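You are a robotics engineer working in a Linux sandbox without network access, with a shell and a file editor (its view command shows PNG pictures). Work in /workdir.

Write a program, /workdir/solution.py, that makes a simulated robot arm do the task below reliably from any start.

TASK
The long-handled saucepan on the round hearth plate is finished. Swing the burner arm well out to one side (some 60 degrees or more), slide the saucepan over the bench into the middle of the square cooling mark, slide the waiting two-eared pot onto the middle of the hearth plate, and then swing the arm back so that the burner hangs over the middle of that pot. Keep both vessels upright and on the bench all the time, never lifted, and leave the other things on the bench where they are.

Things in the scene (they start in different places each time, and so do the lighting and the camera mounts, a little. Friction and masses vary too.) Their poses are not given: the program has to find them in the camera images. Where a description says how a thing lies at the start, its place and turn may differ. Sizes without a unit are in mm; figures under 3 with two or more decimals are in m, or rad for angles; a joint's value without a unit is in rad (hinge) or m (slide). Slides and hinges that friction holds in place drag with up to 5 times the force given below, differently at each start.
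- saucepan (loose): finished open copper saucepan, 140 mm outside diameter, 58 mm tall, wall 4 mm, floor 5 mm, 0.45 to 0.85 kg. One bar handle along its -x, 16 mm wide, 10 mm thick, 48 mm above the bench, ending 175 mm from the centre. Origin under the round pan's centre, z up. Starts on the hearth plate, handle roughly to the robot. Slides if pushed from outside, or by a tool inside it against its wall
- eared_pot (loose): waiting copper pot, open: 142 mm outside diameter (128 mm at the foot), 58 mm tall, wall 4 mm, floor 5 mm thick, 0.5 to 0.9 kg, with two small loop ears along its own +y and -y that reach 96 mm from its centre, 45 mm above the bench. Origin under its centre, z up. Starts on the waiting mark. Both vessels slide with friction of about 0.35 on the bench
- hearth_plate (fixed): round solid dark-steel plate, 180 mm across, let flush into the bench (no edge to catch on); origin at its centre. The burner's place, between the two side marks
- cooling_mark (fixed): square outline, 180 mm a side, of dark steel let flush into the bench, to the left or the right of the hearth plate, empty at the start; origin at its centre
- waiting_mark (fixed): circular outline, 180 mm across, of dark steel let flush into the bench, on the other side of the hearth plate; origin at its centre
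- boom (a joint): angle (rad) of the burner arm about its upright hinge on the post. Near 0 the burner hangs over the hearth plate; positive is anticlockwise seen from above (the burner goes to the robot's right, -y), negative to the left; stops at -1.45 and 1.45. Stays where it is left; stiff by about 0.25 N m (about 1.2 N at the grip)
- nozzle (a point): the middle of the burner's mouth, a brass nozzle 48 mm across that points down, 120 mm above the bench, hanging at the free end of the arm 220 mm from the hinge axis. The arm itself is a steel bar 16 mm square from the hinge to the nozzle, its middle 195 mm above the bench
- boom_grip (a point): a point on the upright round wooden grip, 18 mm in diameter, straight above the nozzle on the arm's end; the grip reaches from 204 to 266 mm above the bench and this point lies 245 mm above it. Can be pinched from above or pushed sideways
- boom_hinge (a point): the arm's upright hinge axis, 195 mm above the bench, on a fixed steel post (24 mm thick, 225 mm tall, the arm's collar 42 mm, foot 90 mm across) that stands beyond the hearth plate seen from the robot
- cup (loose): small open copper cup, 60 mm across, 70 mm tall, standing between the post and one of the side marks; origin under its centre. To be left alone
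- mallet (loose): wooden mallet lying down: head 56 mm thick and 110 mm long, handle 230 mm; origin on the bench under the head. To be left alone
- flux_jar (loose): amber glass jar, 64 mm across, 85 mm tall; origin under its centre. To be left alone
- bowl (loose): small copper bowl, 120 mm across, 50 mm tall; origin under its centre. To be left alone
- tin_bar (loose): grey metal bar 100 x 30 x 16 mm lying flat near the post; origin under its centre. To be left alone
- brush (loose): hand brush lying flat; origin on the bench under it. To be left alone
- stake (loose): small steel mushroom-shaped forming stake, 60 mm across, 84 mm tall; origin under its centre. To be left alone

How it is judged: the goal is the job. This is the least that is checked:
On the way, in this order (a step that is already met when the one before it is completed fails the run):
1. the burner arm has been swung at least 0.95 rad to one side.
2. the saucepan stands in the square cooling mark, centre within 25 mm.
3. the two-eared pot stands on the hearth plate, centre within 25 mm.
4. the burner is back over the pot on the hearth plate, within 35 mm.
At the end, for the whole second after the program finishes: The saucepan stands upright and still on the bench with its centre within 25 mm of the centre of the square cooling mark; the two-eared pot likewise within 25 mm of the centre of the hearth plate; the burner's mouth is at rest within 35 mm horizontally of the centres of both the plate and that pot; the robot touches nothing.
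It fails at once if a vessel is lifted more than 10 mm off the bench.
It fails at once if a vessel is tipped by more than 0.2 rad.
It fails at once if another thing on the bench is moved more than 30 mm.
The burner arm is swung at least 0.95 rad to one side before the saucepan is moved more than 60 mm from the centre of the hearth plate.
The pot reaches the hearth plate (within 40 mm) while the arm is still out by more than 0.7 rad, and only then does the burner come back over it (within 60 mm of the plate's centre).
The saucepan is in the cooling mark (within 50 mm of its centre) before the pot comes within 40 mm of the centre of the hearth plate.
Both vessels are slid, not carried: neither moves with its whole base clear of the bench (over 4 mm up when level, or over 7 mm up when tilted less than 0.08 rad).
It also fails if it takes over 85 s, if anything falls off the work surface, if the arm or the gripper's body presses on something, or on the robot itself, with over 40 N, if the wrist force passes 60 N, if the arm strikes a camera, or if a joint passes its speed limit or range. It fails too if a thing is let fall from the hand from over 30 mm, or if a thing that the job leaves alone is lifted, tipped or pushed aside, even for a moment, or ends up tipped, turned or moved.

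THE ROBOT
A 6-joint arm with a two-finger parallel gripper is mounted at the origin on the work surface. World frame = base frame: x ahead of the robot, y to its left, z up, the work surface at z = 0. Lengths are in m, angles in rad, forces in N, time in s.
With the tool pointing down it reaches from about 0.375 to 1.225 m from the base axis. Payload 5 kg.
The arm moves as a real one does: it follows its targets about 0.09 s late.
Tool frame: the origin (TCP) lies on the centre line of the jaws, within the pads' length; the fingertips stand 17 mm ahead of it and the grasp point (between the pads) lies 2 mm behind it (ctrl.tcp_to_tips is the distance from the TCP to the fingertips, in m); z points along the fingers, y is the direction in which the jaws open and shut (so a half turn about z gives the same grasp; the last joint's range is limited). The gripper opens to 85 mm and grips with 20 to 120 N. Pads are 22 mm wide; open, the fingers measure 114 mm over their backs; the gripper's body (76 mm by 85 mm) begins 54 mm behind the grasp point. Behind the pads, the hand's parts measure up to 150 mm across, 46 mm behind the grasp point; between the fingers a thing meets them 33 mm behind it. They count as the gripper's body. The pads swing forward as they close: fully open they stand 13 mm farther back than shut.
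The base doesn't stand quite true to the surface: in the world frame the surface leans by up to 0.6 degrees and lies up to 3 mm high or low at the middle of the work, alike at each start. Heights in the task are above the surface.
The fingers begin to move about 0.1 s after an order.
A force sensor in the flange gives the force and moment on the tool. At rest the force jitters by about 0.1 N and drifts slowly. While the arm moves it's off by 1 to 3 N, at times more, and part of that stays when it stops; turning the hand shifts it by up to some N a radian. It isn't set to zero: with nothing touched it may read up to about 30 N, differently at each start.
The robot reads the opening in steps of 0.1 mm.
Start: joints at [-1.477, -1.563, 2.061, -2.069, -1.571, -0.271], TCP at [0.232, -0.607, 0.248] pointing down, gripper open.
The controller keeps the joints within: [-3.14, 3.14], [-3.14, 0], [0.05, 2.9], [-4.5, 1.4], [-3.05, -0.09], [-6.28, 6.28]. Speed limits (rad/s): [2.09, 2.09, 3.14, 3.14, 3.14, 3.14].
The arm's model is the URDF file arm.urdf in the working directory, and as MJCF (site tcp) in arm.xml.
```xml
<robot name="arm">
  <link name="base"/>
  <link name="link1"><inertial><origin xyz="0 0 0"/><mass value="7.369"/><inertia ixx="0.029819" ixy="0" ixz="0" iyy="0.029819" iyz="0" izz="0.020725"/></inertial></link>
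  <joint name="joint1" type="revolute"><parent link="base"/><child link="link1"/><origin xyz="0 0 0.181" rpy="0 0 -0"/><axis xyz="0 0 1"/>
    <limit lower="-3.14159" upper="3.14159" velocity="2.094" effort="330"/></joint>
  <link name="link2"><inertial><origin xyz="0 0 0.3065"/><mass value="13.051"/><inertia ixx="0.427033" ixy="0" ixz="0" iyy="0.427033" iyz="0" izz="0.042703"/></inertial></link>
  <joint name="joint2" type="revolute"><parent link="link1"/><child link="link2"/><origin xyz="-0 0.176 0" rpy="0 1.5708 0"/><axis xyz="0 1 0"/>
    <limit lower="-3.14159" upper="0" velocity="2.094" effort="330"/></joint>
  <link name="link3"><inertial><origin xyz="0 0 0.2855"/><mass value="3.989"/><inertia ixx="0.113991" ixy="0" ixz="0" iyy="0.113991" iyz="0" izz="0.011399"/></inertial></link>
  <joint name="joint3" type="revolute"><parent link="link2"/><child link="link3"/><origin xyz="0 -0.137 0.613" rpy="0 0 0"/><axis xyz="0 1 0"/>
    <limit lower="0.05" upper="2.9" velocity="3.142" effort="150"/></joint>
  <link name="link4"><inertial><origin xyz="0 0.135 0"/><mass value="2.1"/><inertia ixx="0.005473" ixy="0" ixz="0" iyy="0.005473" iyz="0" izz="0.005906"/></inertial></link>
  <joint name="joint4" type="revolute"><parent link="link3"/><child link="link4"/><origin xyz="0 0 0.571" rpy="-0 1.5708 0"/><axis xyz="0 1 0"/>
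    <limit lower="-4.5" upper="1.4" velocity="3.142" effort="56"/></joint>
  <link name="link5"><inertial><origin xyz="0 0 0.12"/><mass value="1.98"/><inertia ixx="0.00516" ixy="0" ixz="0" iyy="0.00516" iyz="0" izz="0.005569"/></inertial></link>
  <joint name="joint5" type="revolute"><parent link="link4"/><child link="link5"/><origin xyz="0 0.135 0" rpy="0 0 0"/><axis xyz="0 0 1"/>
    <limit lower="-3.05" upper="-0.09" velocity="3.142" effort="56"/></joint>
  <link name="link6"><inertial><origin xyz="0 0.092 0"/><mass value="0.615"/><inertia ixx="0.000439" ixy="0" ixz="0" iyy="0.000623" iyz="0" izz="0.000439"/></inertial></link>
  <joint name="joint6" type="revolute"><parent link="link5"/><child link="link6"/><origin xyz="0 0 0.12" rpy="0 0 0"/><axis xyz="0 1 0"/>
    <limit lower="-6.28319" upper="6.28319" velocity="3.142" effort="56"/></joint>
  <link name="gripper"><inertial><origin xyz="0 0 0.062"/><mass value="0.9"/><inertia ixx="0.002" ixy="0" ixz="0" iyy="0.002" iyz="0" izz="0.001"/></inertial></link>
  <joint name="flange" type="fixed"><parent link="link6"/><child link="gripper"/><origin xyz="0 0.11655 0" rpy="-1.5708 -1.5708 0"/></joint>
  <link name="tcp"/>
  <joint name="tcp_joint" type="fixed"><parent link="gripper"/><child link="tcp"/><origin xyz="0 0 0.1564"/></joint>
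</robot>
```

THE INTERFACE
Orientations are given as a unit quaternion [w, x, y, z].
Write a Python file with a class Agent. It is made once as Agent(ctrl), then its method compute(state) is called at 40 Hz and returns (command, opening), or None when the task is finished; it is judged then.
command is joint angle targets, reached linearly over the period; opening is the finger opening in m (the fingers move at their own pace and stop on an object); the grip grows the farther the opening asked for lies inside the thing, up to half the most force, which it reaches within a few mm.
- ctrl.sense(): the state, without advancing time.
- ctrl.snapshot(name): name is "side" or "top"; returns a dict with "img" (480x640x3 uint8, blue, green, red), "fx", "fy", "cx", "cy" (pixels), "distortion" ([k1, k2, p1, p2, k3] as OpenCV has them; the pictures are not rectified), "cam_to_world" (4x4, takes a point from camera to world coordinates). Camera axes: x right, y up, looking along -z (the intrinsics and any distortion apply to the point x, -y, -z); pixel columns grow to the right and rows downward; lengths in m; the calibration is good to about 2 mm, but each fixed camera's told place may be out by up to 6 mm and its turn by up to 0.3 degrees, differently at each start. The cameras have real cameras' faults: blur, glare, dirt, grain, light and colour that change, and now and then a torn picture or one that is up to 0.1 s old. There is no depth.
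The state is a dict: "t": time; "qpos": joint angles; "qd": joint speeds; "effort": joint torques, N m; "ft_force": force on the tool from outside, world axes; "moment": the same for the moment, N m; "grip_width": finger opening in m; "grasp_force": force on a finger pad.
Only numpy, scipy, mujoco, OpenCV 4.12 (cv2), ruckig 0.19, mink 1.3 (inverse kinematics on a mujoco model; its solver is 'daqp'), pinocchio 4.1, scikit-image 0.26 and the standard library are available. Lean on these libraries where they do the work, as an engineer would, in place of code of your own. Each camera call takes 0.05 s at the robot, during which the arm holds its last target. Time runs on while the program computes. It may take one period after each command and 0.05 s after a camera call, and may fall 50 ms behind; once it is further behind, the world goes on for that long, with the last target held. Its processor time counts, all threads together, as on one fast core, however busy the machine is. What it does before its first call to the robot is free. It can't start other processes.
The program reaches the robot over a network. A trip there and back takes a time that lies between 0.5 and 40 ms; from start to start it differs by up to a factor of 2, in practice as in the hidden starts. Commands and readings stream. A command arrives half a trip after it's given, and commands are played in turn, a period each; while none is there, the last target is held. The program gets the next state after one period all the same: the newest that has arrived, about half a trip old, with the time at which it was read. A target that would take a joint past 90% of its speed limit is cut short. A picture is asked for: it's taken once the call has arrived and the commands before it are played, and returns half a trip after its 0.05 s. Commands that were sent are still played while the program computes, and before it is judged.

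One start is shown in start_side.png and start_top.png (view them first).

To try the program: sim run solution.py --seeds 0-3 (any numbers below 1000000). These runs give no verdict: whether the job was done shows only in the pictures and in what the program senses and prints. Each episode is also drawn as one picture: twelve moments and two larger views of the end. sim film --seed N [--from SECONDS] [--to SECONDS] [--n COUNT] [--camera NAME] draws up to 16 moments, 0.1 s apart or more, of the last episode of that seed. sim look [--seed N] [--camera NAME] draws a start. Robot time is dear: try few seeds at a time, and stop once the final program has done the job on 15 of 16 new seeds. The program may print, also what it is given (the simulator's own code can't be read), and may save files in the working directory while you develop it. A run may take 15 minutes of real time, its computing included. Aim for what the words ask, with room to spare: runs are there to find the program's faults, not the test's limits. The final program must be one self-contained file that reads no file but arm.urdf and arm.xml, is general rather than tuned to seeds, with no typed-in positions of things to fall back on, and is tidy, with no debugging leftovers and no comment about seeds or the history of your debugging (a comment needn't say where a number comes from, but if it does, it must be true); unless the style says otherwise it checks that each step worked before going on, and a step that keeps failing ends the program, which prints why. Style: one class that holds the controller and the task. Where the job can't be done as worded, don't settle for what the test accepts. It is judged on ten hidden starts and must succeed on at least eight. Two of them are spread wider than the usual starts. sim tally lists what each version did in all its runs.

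View /workdir/start_side.png

View /workdir/start_top.png

```bash
cd /workdir; ls -la; cat arm.xml; sim --help; nproc
```

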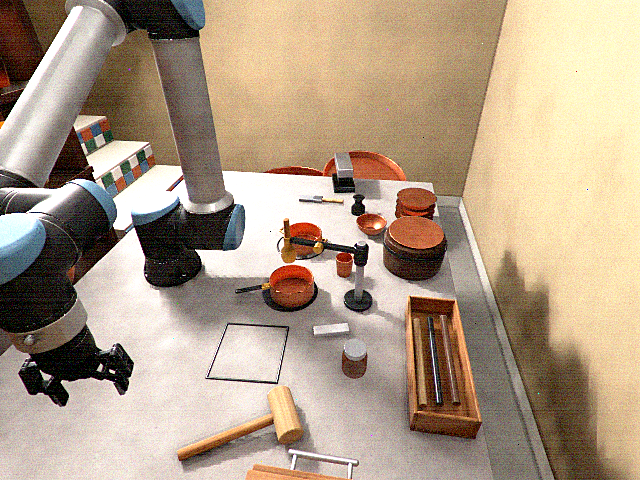

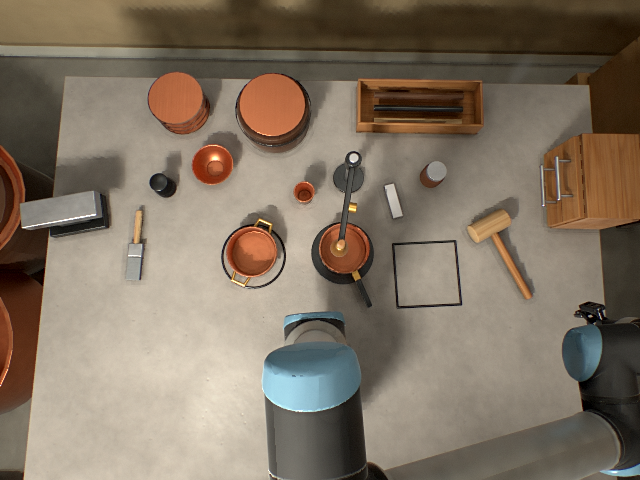

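```text
total 1120
drwxr-xr-x  3 agent agent   4096 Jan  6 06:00 .
drwxr-xr-x 23 root  root    4096 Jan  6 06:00 ..
-rw-r--r--  1 agent agent   2861 Jan  1  1970 arm.urdf
-rw-r--r--  1 agent agent   1916 Jan  1  1970 arm.xml
drwxr-xr-x  2 agent agent   4096 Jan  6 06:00 pics
-rw-r--r--  1 agent agent 706414 Jan  1  1970 start_side.png
-rw-r--r--  1 agent agent 415578 Jan  1  1970 start_top.png
<mujoco model="arm">
  <compiler angle="radian" eulerseq="XYZ"/>
  <worldbody>
    <body name="link1" pos="0 0 0.181" euler="0 0 -0">
      <joint name="joint1" axis="0 0 1" range="-3.14159 3.14159" armature="7.38"/>
      <inertial pos="0 0 0" mass="7.369" fullinertia="0.029819 0.029819 0.020725 0 0 0"/>
      <body name="link2" pos="-0 0.176 0" euler="0 1.5708 0">
        <joint name="joint2" axis="0 1 0" range="-3.14159 0" armature="7.38"/>
        <inertial pos="0 0 0.3065" mass="13.051" fullinertia="0.427033 0.427033 0.042703 0 0 0"/>
        <body name="link3" pos="0 -0.137 0.613" euler="0 0 0">
          <joint name="joint3" axis="0 1 0" range="0.05 2.9" armature="2.77"/>
          <inertial pos="0 0 0.2855" mass="3.989" fullinertia="0.113991 0.113991 0.011399 0 0 0"/>
          <body name="link4" pos="0 0 0.571" euler="-0 1.5708 0">
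            <joint name="joint4" axis="0 1 0" range="-4.5 1.4" armature="0.847"/>
            <inertial pos="0 0.135 0" mass="2.1" fullinertia="0.005473 0.005473 0.005906 0 0 0"/>
            <body name="link5" pos="0 0.135 0" euler="0 0 0">
              <joint name="joint5" axis="0 0 1" range="-3.05 -0.09" armature="0.839"/>
              <inertial pos="0 0 0.12" mass="1.98" fullinertia="0.00516 0.00516 0.005569 0 0 0"/>
              <body name="link6" pos="0 0 0.12" euler="0 0 0">
                <joint name="joint6" axis="0 1 0" range="-6.28319 6.28319" armature="0.833"/>
                <inertial pos="0 0.092 0" mass="0.615" fullinertia="0.000439 0.000623 0.000439 0 0 0"/>
                <body name="gripper" pos="0 0.11655 0" euler="-1.5708 -1.5708 0">
                  <inertial pos="0 0 0.062" mass="0.9" diaginertia="0.002 0.002 0.001"/>
                  <site name="tcp" pos="0 0 0.1564"/>
                </body>
              </body>
            </body>
          </body>
        </body>
      </body>
    </body>
  </worldbody>
</mujoco>usage: sim [-h] {run,look,film,tally} ...

positional arguments:
  {run,look,film,tally}

options:
  -h, --help            show this help message and exit
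4
```

```bash
cd /workdir; sim run --help; sim look --help; sim film --help; sim tally --help; ls pics; python -V; python -c "import matplotlib; print(matplotlib.__version__)"
```

```text
usage: sim run [-h] [--seeds SEEDS] [--film] program

positional arguments:
  program

options:
  -h, --help     show this help message and exit
  --seeds SEEDS
  --film
usage: sim look [-h] [--seed SEED] [--camera CAMERA]

options:
  -h, --help       show this help message and exit
  --seed SEED
  --camera CAMERA
usage: sim film [-h] [--seed SEED] [--from START] [--to STOP] [--n N]
                [--camera CAMERA]

options:
  -h, --help       show this help message and exit
  --seed SEED
  --from START
  --to STOP
  --n N
  --camera CAMERA
usage: sim tally [-h] [program]

positional arguments:
  program

options:
  -h, --help  show this help message and exit
Python 3.13.15
Traceback (most recent call last):
  File "<string>", line 1, in <module>
    import matplotlib; print(matplotlib.__version__)
    ^^^^^^^^^^^^^^^^^
ModuleNotFoundError: No module named 'matplotlib'
```

```bash
cd /workdir; mkdir -p data dev; cat > dev/cap.py <<'E'
import pickle, time, os, numpy as np
class Agent:
    def __init__(s, ctrl): s.c=ctrl
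    def compute(s, st):
        d={'state':st,'top':[], 'side':[]}
        for i in range(5):
            for n in('top','side'): d[n].append(s.c.snapshot(n))
        k=len(os.listdir('/workdir/data'))
        pickle.dump(d,open('/workdir/data/c_%d.pkl'%time.time_ns(),'wb'))
        np.set_printoptions(precision=4,suppress=True)
        for n in('top','side'): print({k:v for k,v in d[n][0].items() if k!='img'})
        print(st, s.c.tcp_to_tips, [a for a in dir(s.c) if a[0]!='_'])
        return None
E
time sim run dev/cap.py --seeds 0-3; ls data pics
```

```text
seed 0: ran (1.84 s)
  peaks (forces smoothed over 0.04 s; joint_speed as a share of its limit): {'wrist_N': 0.05, 'joint_speed': 0.0}
  printed:
    {'fx': 489.59, 'fy': 489.59, 'cx': 316.41, 'cy': 217.19, 'distortion': array([0., 0., 0., 0., 0.]), 'cam_to_world': array([[-0.0073,  0.986 , -0.1669,  0.3045],
           [-1.    , -0.0073,  0.0008,  0.0082],
           [-0.0005,  0.1669,  0.986 ,  1.3844],
           [ 0.    ,  0.    ,  0.    ,  1.    ]])}
    {'fx': 366.35, 'fy': 366.46, 'cx': 321.98, 'cy': 233.03, 'distortion': array([-0.0326,  0.0369, -0.0002, -0.0002, -0.0128]), 'cam_to_world': array([[ 0.9838, -0.115 ,  0.1373,  0.6692],
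           [ 0.1785,  0.5674, -0.8039, -0.9047],
           [ 0.0145,  0.8154,  0.5787,  0.818 ],
           [ 0.    ,  0.    ,  0.    ,  1.    ]])}
    {'t': 0.0, 'qpos': array([-1.477 , -1.5633,  2.0612, -2.0688, -1.5708, -0.271 ]), 'qd': array([ 0.0008, -0.0005, -0.0021, -0.0012, -0.0011, -0.0004]), 'effort': array([ -0.3045, -42.0545, -41.5066,  -4.1165,  -0.0104,   0.003 ]), 'ft_force': array([  5.7457,  10.8216, -18.1121]), 'moment': array([ 0.3508, -0.0214,  0.0991]), 'grasp_force': 0.0, 'grip_width': 0.08534599999999999} 0.017 ['PlanningError', 'sense', 'snapshot', 'tcp_to_tips']
seed 1: ran (1.83 s)
  peaks (forces smoothed over 0.04 s; joint_speed as a share of its limit): {'wrist_N': 0.05, 'joint_speed': 0.0}
  printed:
    {'fx': 489.59, 'fy': 489.59, 'cx': 316.41, 'cy': 217.19, 'distortion': array([0., 0., 0., 0., 0.]), 'cam_to_world': array([[-0.0199,  0.9844, -0.1746,  0.2868],
           [-0.9998, -0.0207, -0.003 ,  0.0187],
           [-0.0065,  0.1745,  0.9846,  1.4054],
           [ 0.    ,  0.    ,  0.    ,  1.    ]])}
    {'fx': 366.35, 'fy': 366.46, 'cx': 321.98, 'cy': 233.03, 'distortion': array([-0.0326,  0.0369, -0.0002, -0.0002, -0.0128]), 'cam_to_world': array([[ 0.9873, -0.0799,  0.1372,  0.6687],
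           [ 0.1579,  0.5843, -0.796 , -0.8904],
           [-0.0165,  0.8076,  0.5895,  0.8324],
           [ 0.    ,  0.    ,  0.    ,  1.    ]])}
    {'t': 0.0, 'qpos': array([-1.477 , -1.5633,  2.0612, -2.0688, -1.5708, -0.271 ]), 'qd': array([-0.0005,  0.0005, -0.0018, -0.0004,  0.0027,  0.0013]), 'effort': array([ -0.3028, -42.0645, -41.5028,  -4.1154,  -0.0019,   0.0071]), 'ft_force': array([  1.5503, -10.4746,  -4.6747]), 'moment': array([0.0293, 0.0022, 0.0142]), 'grasp_force': 0.0, 'grip_width': 0.08534599999999999} 0.017 ['PlanningError', 'sense', 'snapshot', 'tcp_to_tips']
seed 2: ran (1.83 s)
  peaks (forces smoothed over 0.04 s; joint_speed as a share of its limit): {'wrist_N': 0.05, 'joint_speed': 0.0}
  printed:
    {'fx': 489.59, 'fy': 489.59, 'cx': 316.41, 'cy': 217.19, 'distortion': array([0., 0., 0., 0., 0.]), 'cam_to_world': array([[ 0.0143,  0.9852, -0.1708,  0.2982],
           [-0.9996,  0.0181,  0.0207,  0.0357],
           [ 0.0235,  0.1705,  0.9851,  1.4108],
           [ 0.    ,  0.    ,  0.    ,  1.    ]])}
    {'fx': 366.35, 'fy': 366.46, 'cx': 321.98, 'cy': 233.03, 'distortion': array([-0.0326,  0.0369, -0.0002, -0.0002, -0.0128]), 'cam_to_world': array([[ 0.9851, -0.1193,  0.1239,  0.6648],
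           [ 0.171 ,  0.6005, -0.7811, -0.8865],
           [ 0.0188,  0.7907,  0.612 ,  0.8542],
           [ 0.    ,  0.    ,  0.    ,  1.    ]])}
    {'t': 0.0, 'qpos': array([-1.477 , -1.5633,  2.0612, -2.0688, -1.5708, -0.271 ]), 'qd': array([-0.0008, -0.0008,  0.0011,  0.0004,  0.0017, -0.0019]), 'effort': array([ -0.3045, -42.0713, -41.5069,  -4.1167,  -0.0097,  -0.0056]), 'ft_force': array([ -0.4316,  -3.8615, -15.5854]), 'moment': array([ 0.0951, -0.2329,  0.056 ]), 'grasp_force': 0.0, 'grip_width': 0.08534599999999999} 0.017 ['PlanningError', 'sense', 'snapshot', 'tcp_to_tips']
seed 3: ran (1.82 s)
  peaks (forces smoothed over 0.04 s; joint_speed as a share of its limit): {'wrist_N': 0.05, 'joint_speed': 0.0}
  printed:
    {'fx': 489.59, 'fy': 489.59, 'cx': 316.41, 'cy': 217.19, 'distortion': array([0., 0., 0., 0., 0.]), 'cam_to_world': array([[ 0.0233,  0.9895, -0.1429,  0.3113],
           [-0.9997,  0.0219, -0.011 ,  0.0189],
           [-0.0077,  0.1431,  0.9897,  1.4118],
           [ 0.    ,  0.    ,  0.    ,  1.    ]])}
    {'fx': 366.35, 'fy': 366.46, 'cx': 321.98, 'cy': 233.03, 'distortion': array([-0.0326,  0.0369, -0.0002, -0.0002, -0.0128]), 'cam_to_world': array([[ 0.9844, -0.114 ,  0.1337,  0.6487],
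           [ 0.1751,  0.5757, -0.7987, -0.8808],
           [ 0.0141,  0.8097,  0.5867,  0.8186],
           [ 0.    ,  0.    ,  0.    ,  1.    ]])}
    {'t': 0.0, 'qpos': array([-1.477 , -1.5633,  2.0612, -2.0688, -1.5708, -0.271 ]), 'qd': array([-0.0011,  0.0011,  0.0001,  0.0008,  0.0001, -0.0014]), 'effort': array([ -0.3109, -42.0826, -41.5086,  -4.1081,  -0.006 ,  -0.0011]), 'ft_force': array([5.1559, 0.094 , 0.7055]), 'moment': array([-0.0093, -0.0662,  0.0455]), 'grasp_force': 0.0, 'grip_width': 0.08534599999999999} 0.017 ['PlanningError', 'sense', 'snapshot', 'tcp_to_tips']
4 run
data:
c_1799215282284516654.pkl
c_1799215282559995492.pkl
c_1799215282754878584.pkl
c_1799215282899502283.pkl

pics:

real	0m9.279s
user	0m0.028s
sys	0m0.012s
```

```bash
cd /workdir; sed -i '/print/d' dev/cap.py; sim run dev/cap.py --seeds 4-23 | tail -1
cat > dev/mont.py <<'E'
import pickle,glob,cv2,numpy as np
fs=sorted(glob.glob('data/c_*.pkl'))
D=[pickle.load(open(f,'rb')) for f in fs]
for n,(x0,x1,y0,y1) in (('top',(160,520,100,370)),('side',(160,480,170,410))):
  for k in range(0,len(D),12):
    ims=[]
    for i,d in enumerate(D[k:k+12]):
        im=cv2.resize(d[n][0]['img'][y0:y1,x0:x1],(500,375),interpolation=cv2.INTER_CUBIC)
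        cv2.putText(im,str(i+k),(5,20),0,.7,(0,255,0),2); ims.append(im)
    cv2.imwrite(f'pics/m_{n}{k}.png',np.vstack([np.hstack(ims[j:j+4]) for j in range(0,12,4)]))
E
python dev/mont.py
```

View /workdir/pics/m_top0.png

View /workdir/pics/m_top12.png

View /workdir/pics/m_side0.png

```text
20 run
```

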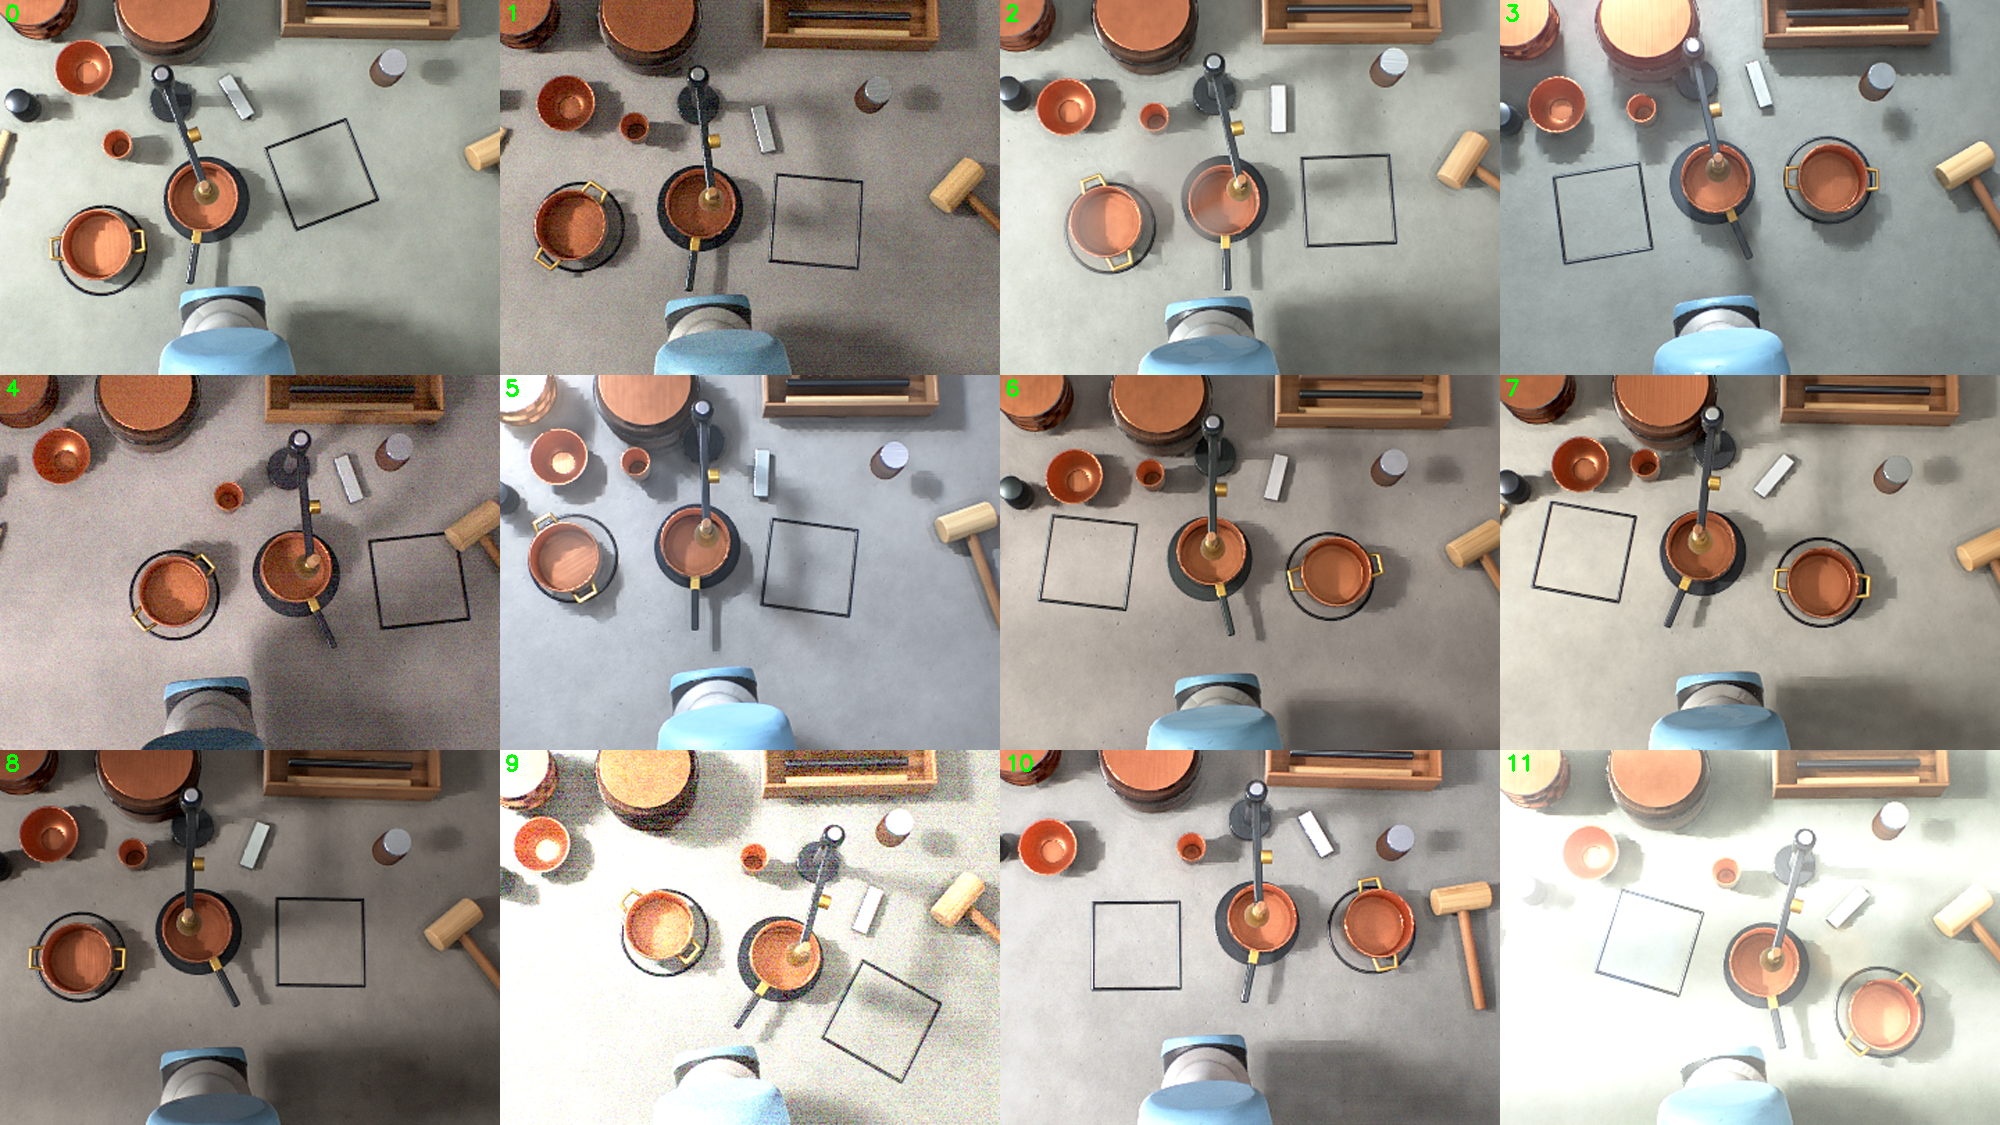

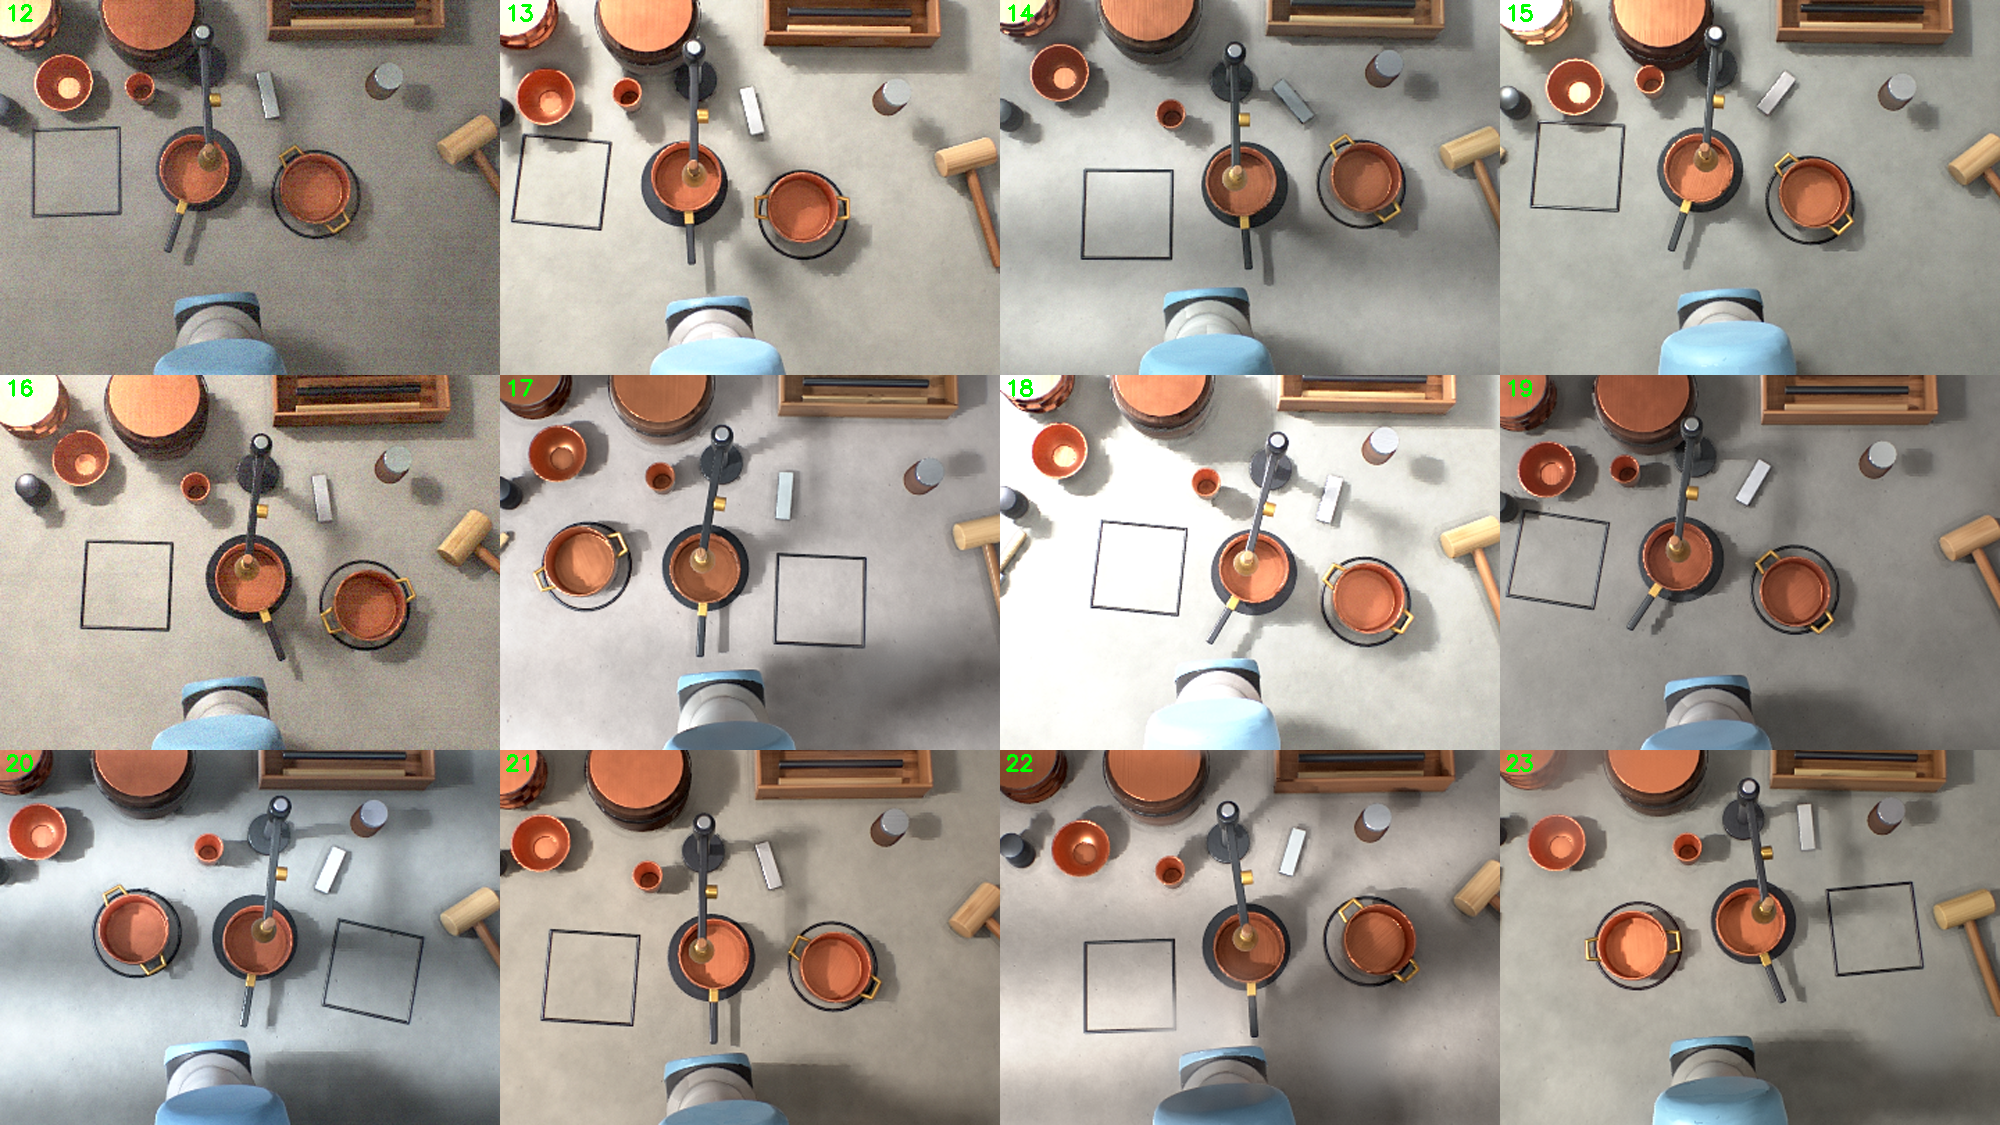

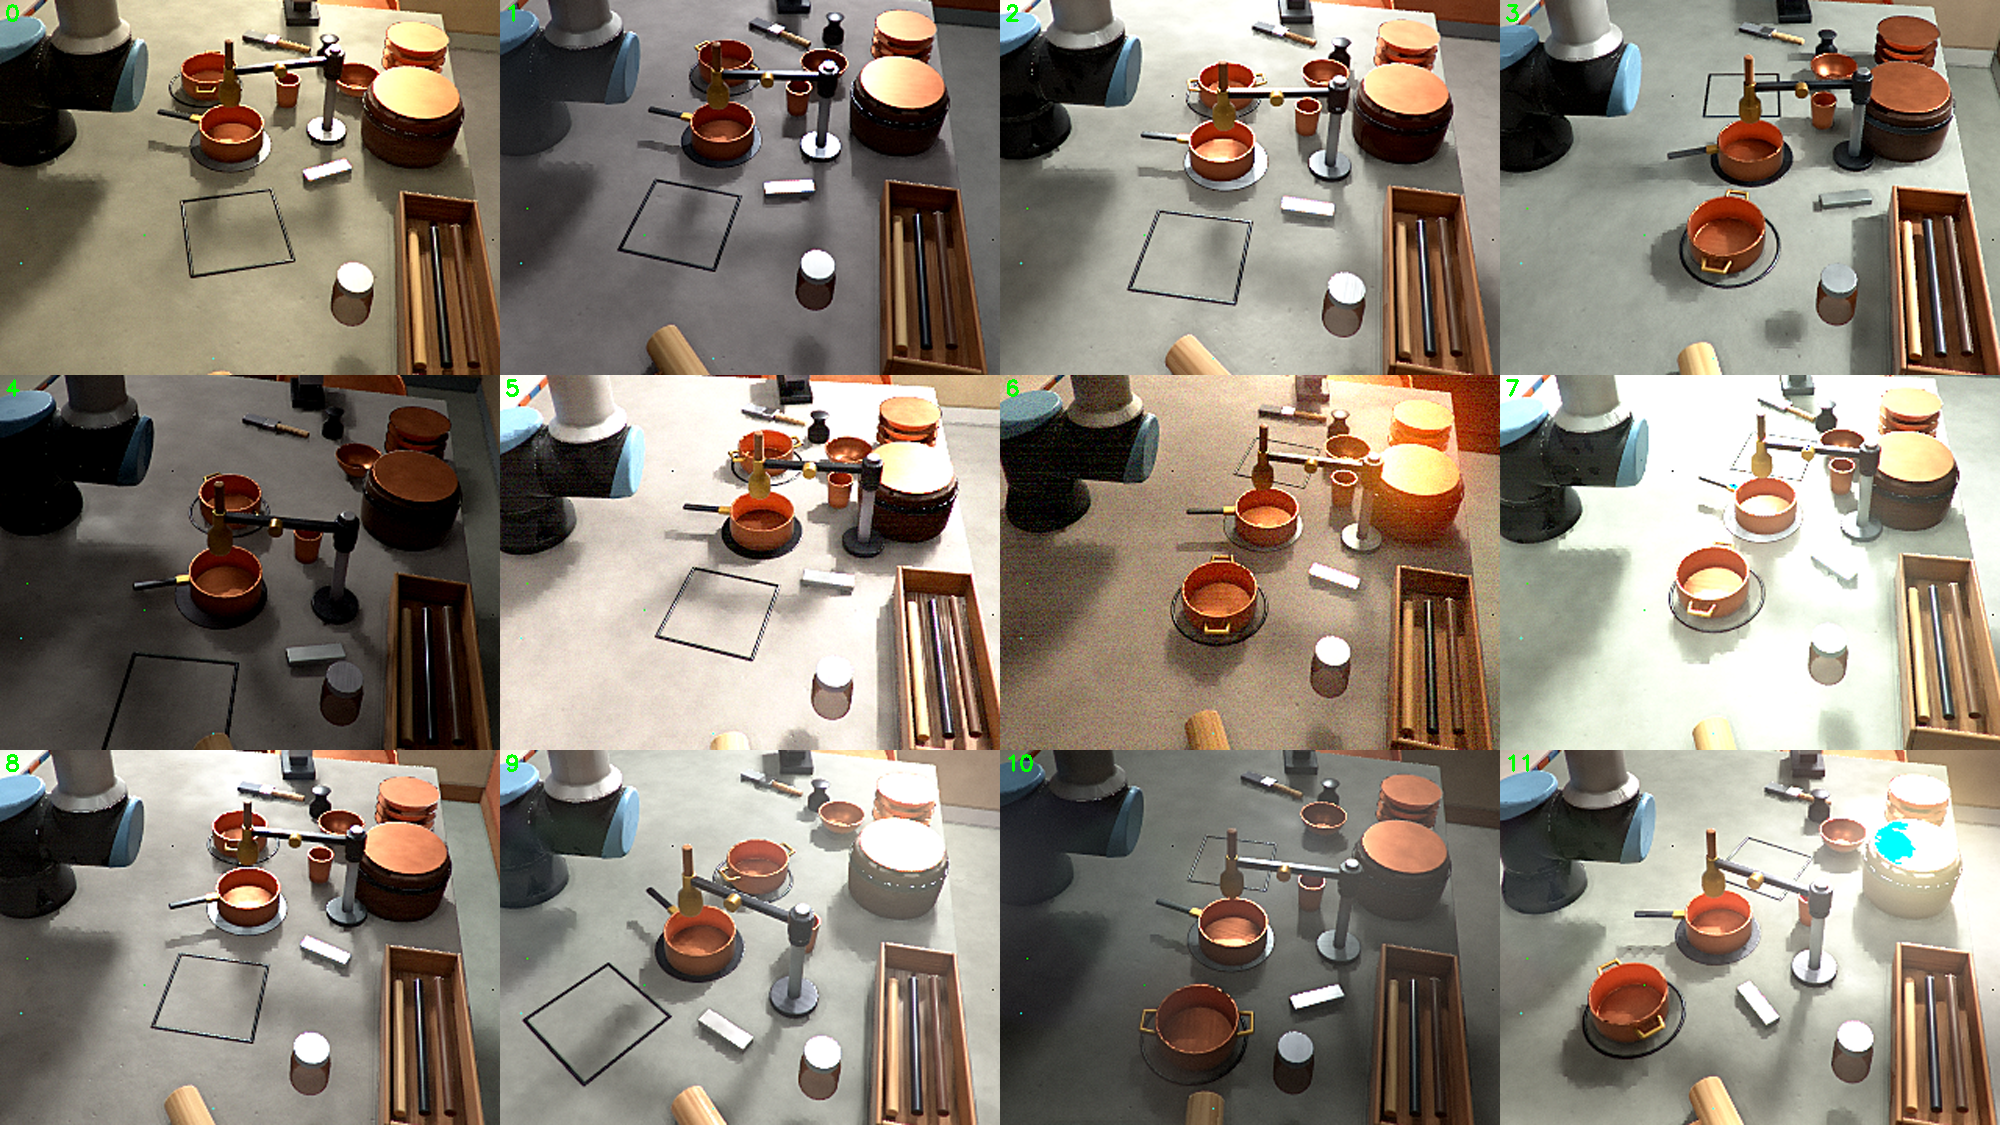

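```bash
cd /workdir; cat > dev/common.py <<'E'
import pickle,glob,cv2,numpy as np
def load(p='data/c_*.pkl'): return [pickle.load(open(f,'rb')) for f in sorted(glob.glob(p))]
def proj(s,P):
    T=s['cam_to_world']; c=(P-T[:3,3])@T[:3,:3]; x=c[...,0]/-c[...,2]; y=c[...,1]/c[...,2]
    k1,k2,p1,p2,k3=s['distortion']; r=x*x+y*y; f=1+r*(k1+r*(k2+r*k3))
    return np.stack([s['fx']*(x*f+2*p1*x*y+p2*(r+2*x*x))+s['cx'], s['fy']*(y*f+p1*(r+2*y*y)+2*p2*x*y)+s['cy']],-1)
def rect(s,img,z,x0=.25,x1=1.2,y0=-.6,y1=.6,res=.001):
    X,Y=np.meshgrid(np.arange(x1,x0,-res),np.arange(y1,y0,-res),indexing='ij')
    uv=proj(s,np.stack([X,Y,X*0+z],-1)).astype(np.float32)
    return cv2.remap(img,uv,None,cv2.INTER_CUBIC)
def med(fr): return np.median([f['img'] for f in fr],0).astype(np.uint8)
E
cat > dev/z.py <<'E'
from common import *
D=load()
rows=[]
for n,box in(('top',(270,410,120,320)),('side',(230,400,190,330))):
  ims=[]
  for i in (0,5,9,11):
    x0,x1,y0,y1=box
    ims.append(cv2.resize(med(D[i][n])[y0:y1,x0:x1],(500,int(500*(y1-y0)/(x1-x0))),interpolation=cv2.INTER_CUBIC))
  rows.append(np.hstack(ims))
cv2.imwrite('pics/z.png',np.vstack(rows))
s=D[5]['top']
cv2.imwrite('pics/r.png',rect(s[0],med(s),0))
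for d in D: print([round(float(np.abs(f['img'].astype(float)-med(d['top'])).mean()),1) for f in d['top']], d['top'][0]['cam_to_world'][:3,3].round(3))
E
python dev/z.py
```

View /workdir/pics/z.png

View /workdir/pics/r.png

```text
[1.6, 1.6, 1.6, 1.6, 1.6] [0.311 0.019 1.412]
[5.3, 5.3, 5.2, 5.3, 5.3] [0.298 0.036 1.411]
[0.7, 0.7, 0.7, 0.7, 0.7] [0.304 0.008 1.384]
[0.8, 0.8, 0.8, 0.8, 0.8] [0.287 0.019 1.405]
[6.7, 6.0, 5.4, 5.9, 5.7] [0.324 0.005 1.399]
[0.7, 0.7, 0.7, 0.7, 0.7] [0.297 0.031 1.397]
[4.2, 3.8, 3.4, 3.8, 4.3] [0.288 0.006 1.409]
[1.1, 0.8, 0.8, 0.7, 0.9] [0.284 0.009 1.389]
[7.0, 5.2, 2.0, 3.8, 2.7] [0.319 0.027 1.402]
[7.6, 7.6, 7.6, 7.6, 7.6] [0.297 0.018 1.41 ]
[1.7, 1.7, 1.7, 1.7, 1.7] [0.324 0.009 1.416]
[13.2, 12.9, 12.2, 13.3, 13.7] [0.294 0.011 1.416]
[5.2, 5.2, 5.2, 5.2, 5.2] [0.321 0.016 1.412]
[1.7, 1.7, 1.7, 1.7, 1.7] [0.306 0.025 1.399]
[18.7, 13.7, 4.6, 9.6, 6.5] [0.318 0.018 1.403]
[1.3, 1.3, 1.3, 1.3, 1.3] [0.294 0.023 1.411]
[5.0, 5.0, 5.0, 4.9, 5.0] [ 0.298 -0.004  1.408]
[3.9, 3.5, 3.1, 3.6, 3.9] [0.325 0.03  1.396]
[1.2, 1.2, 1.2, 1.2, 1.2] [3.070e-01 1.000e-03 1.409e+00]
[0.8, 0.8, 0.8, 0.8, 0.8] [0.32  0.011 1.405]
[21.4, 19.1, 16.6, 18.7, 21.0] [0.319 0.036 1.412]
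[1.2, 1.2, 1.1, 1.1, 1.2] [0.319 0.035 1.396]
[14.7, 13.2, 11.5, 13.0, 14.8] [0.291 0.006 1.383]
[0.7, 0.7, 0.7, 0.7, 0.7] [0.31  0.022 1.419]
```

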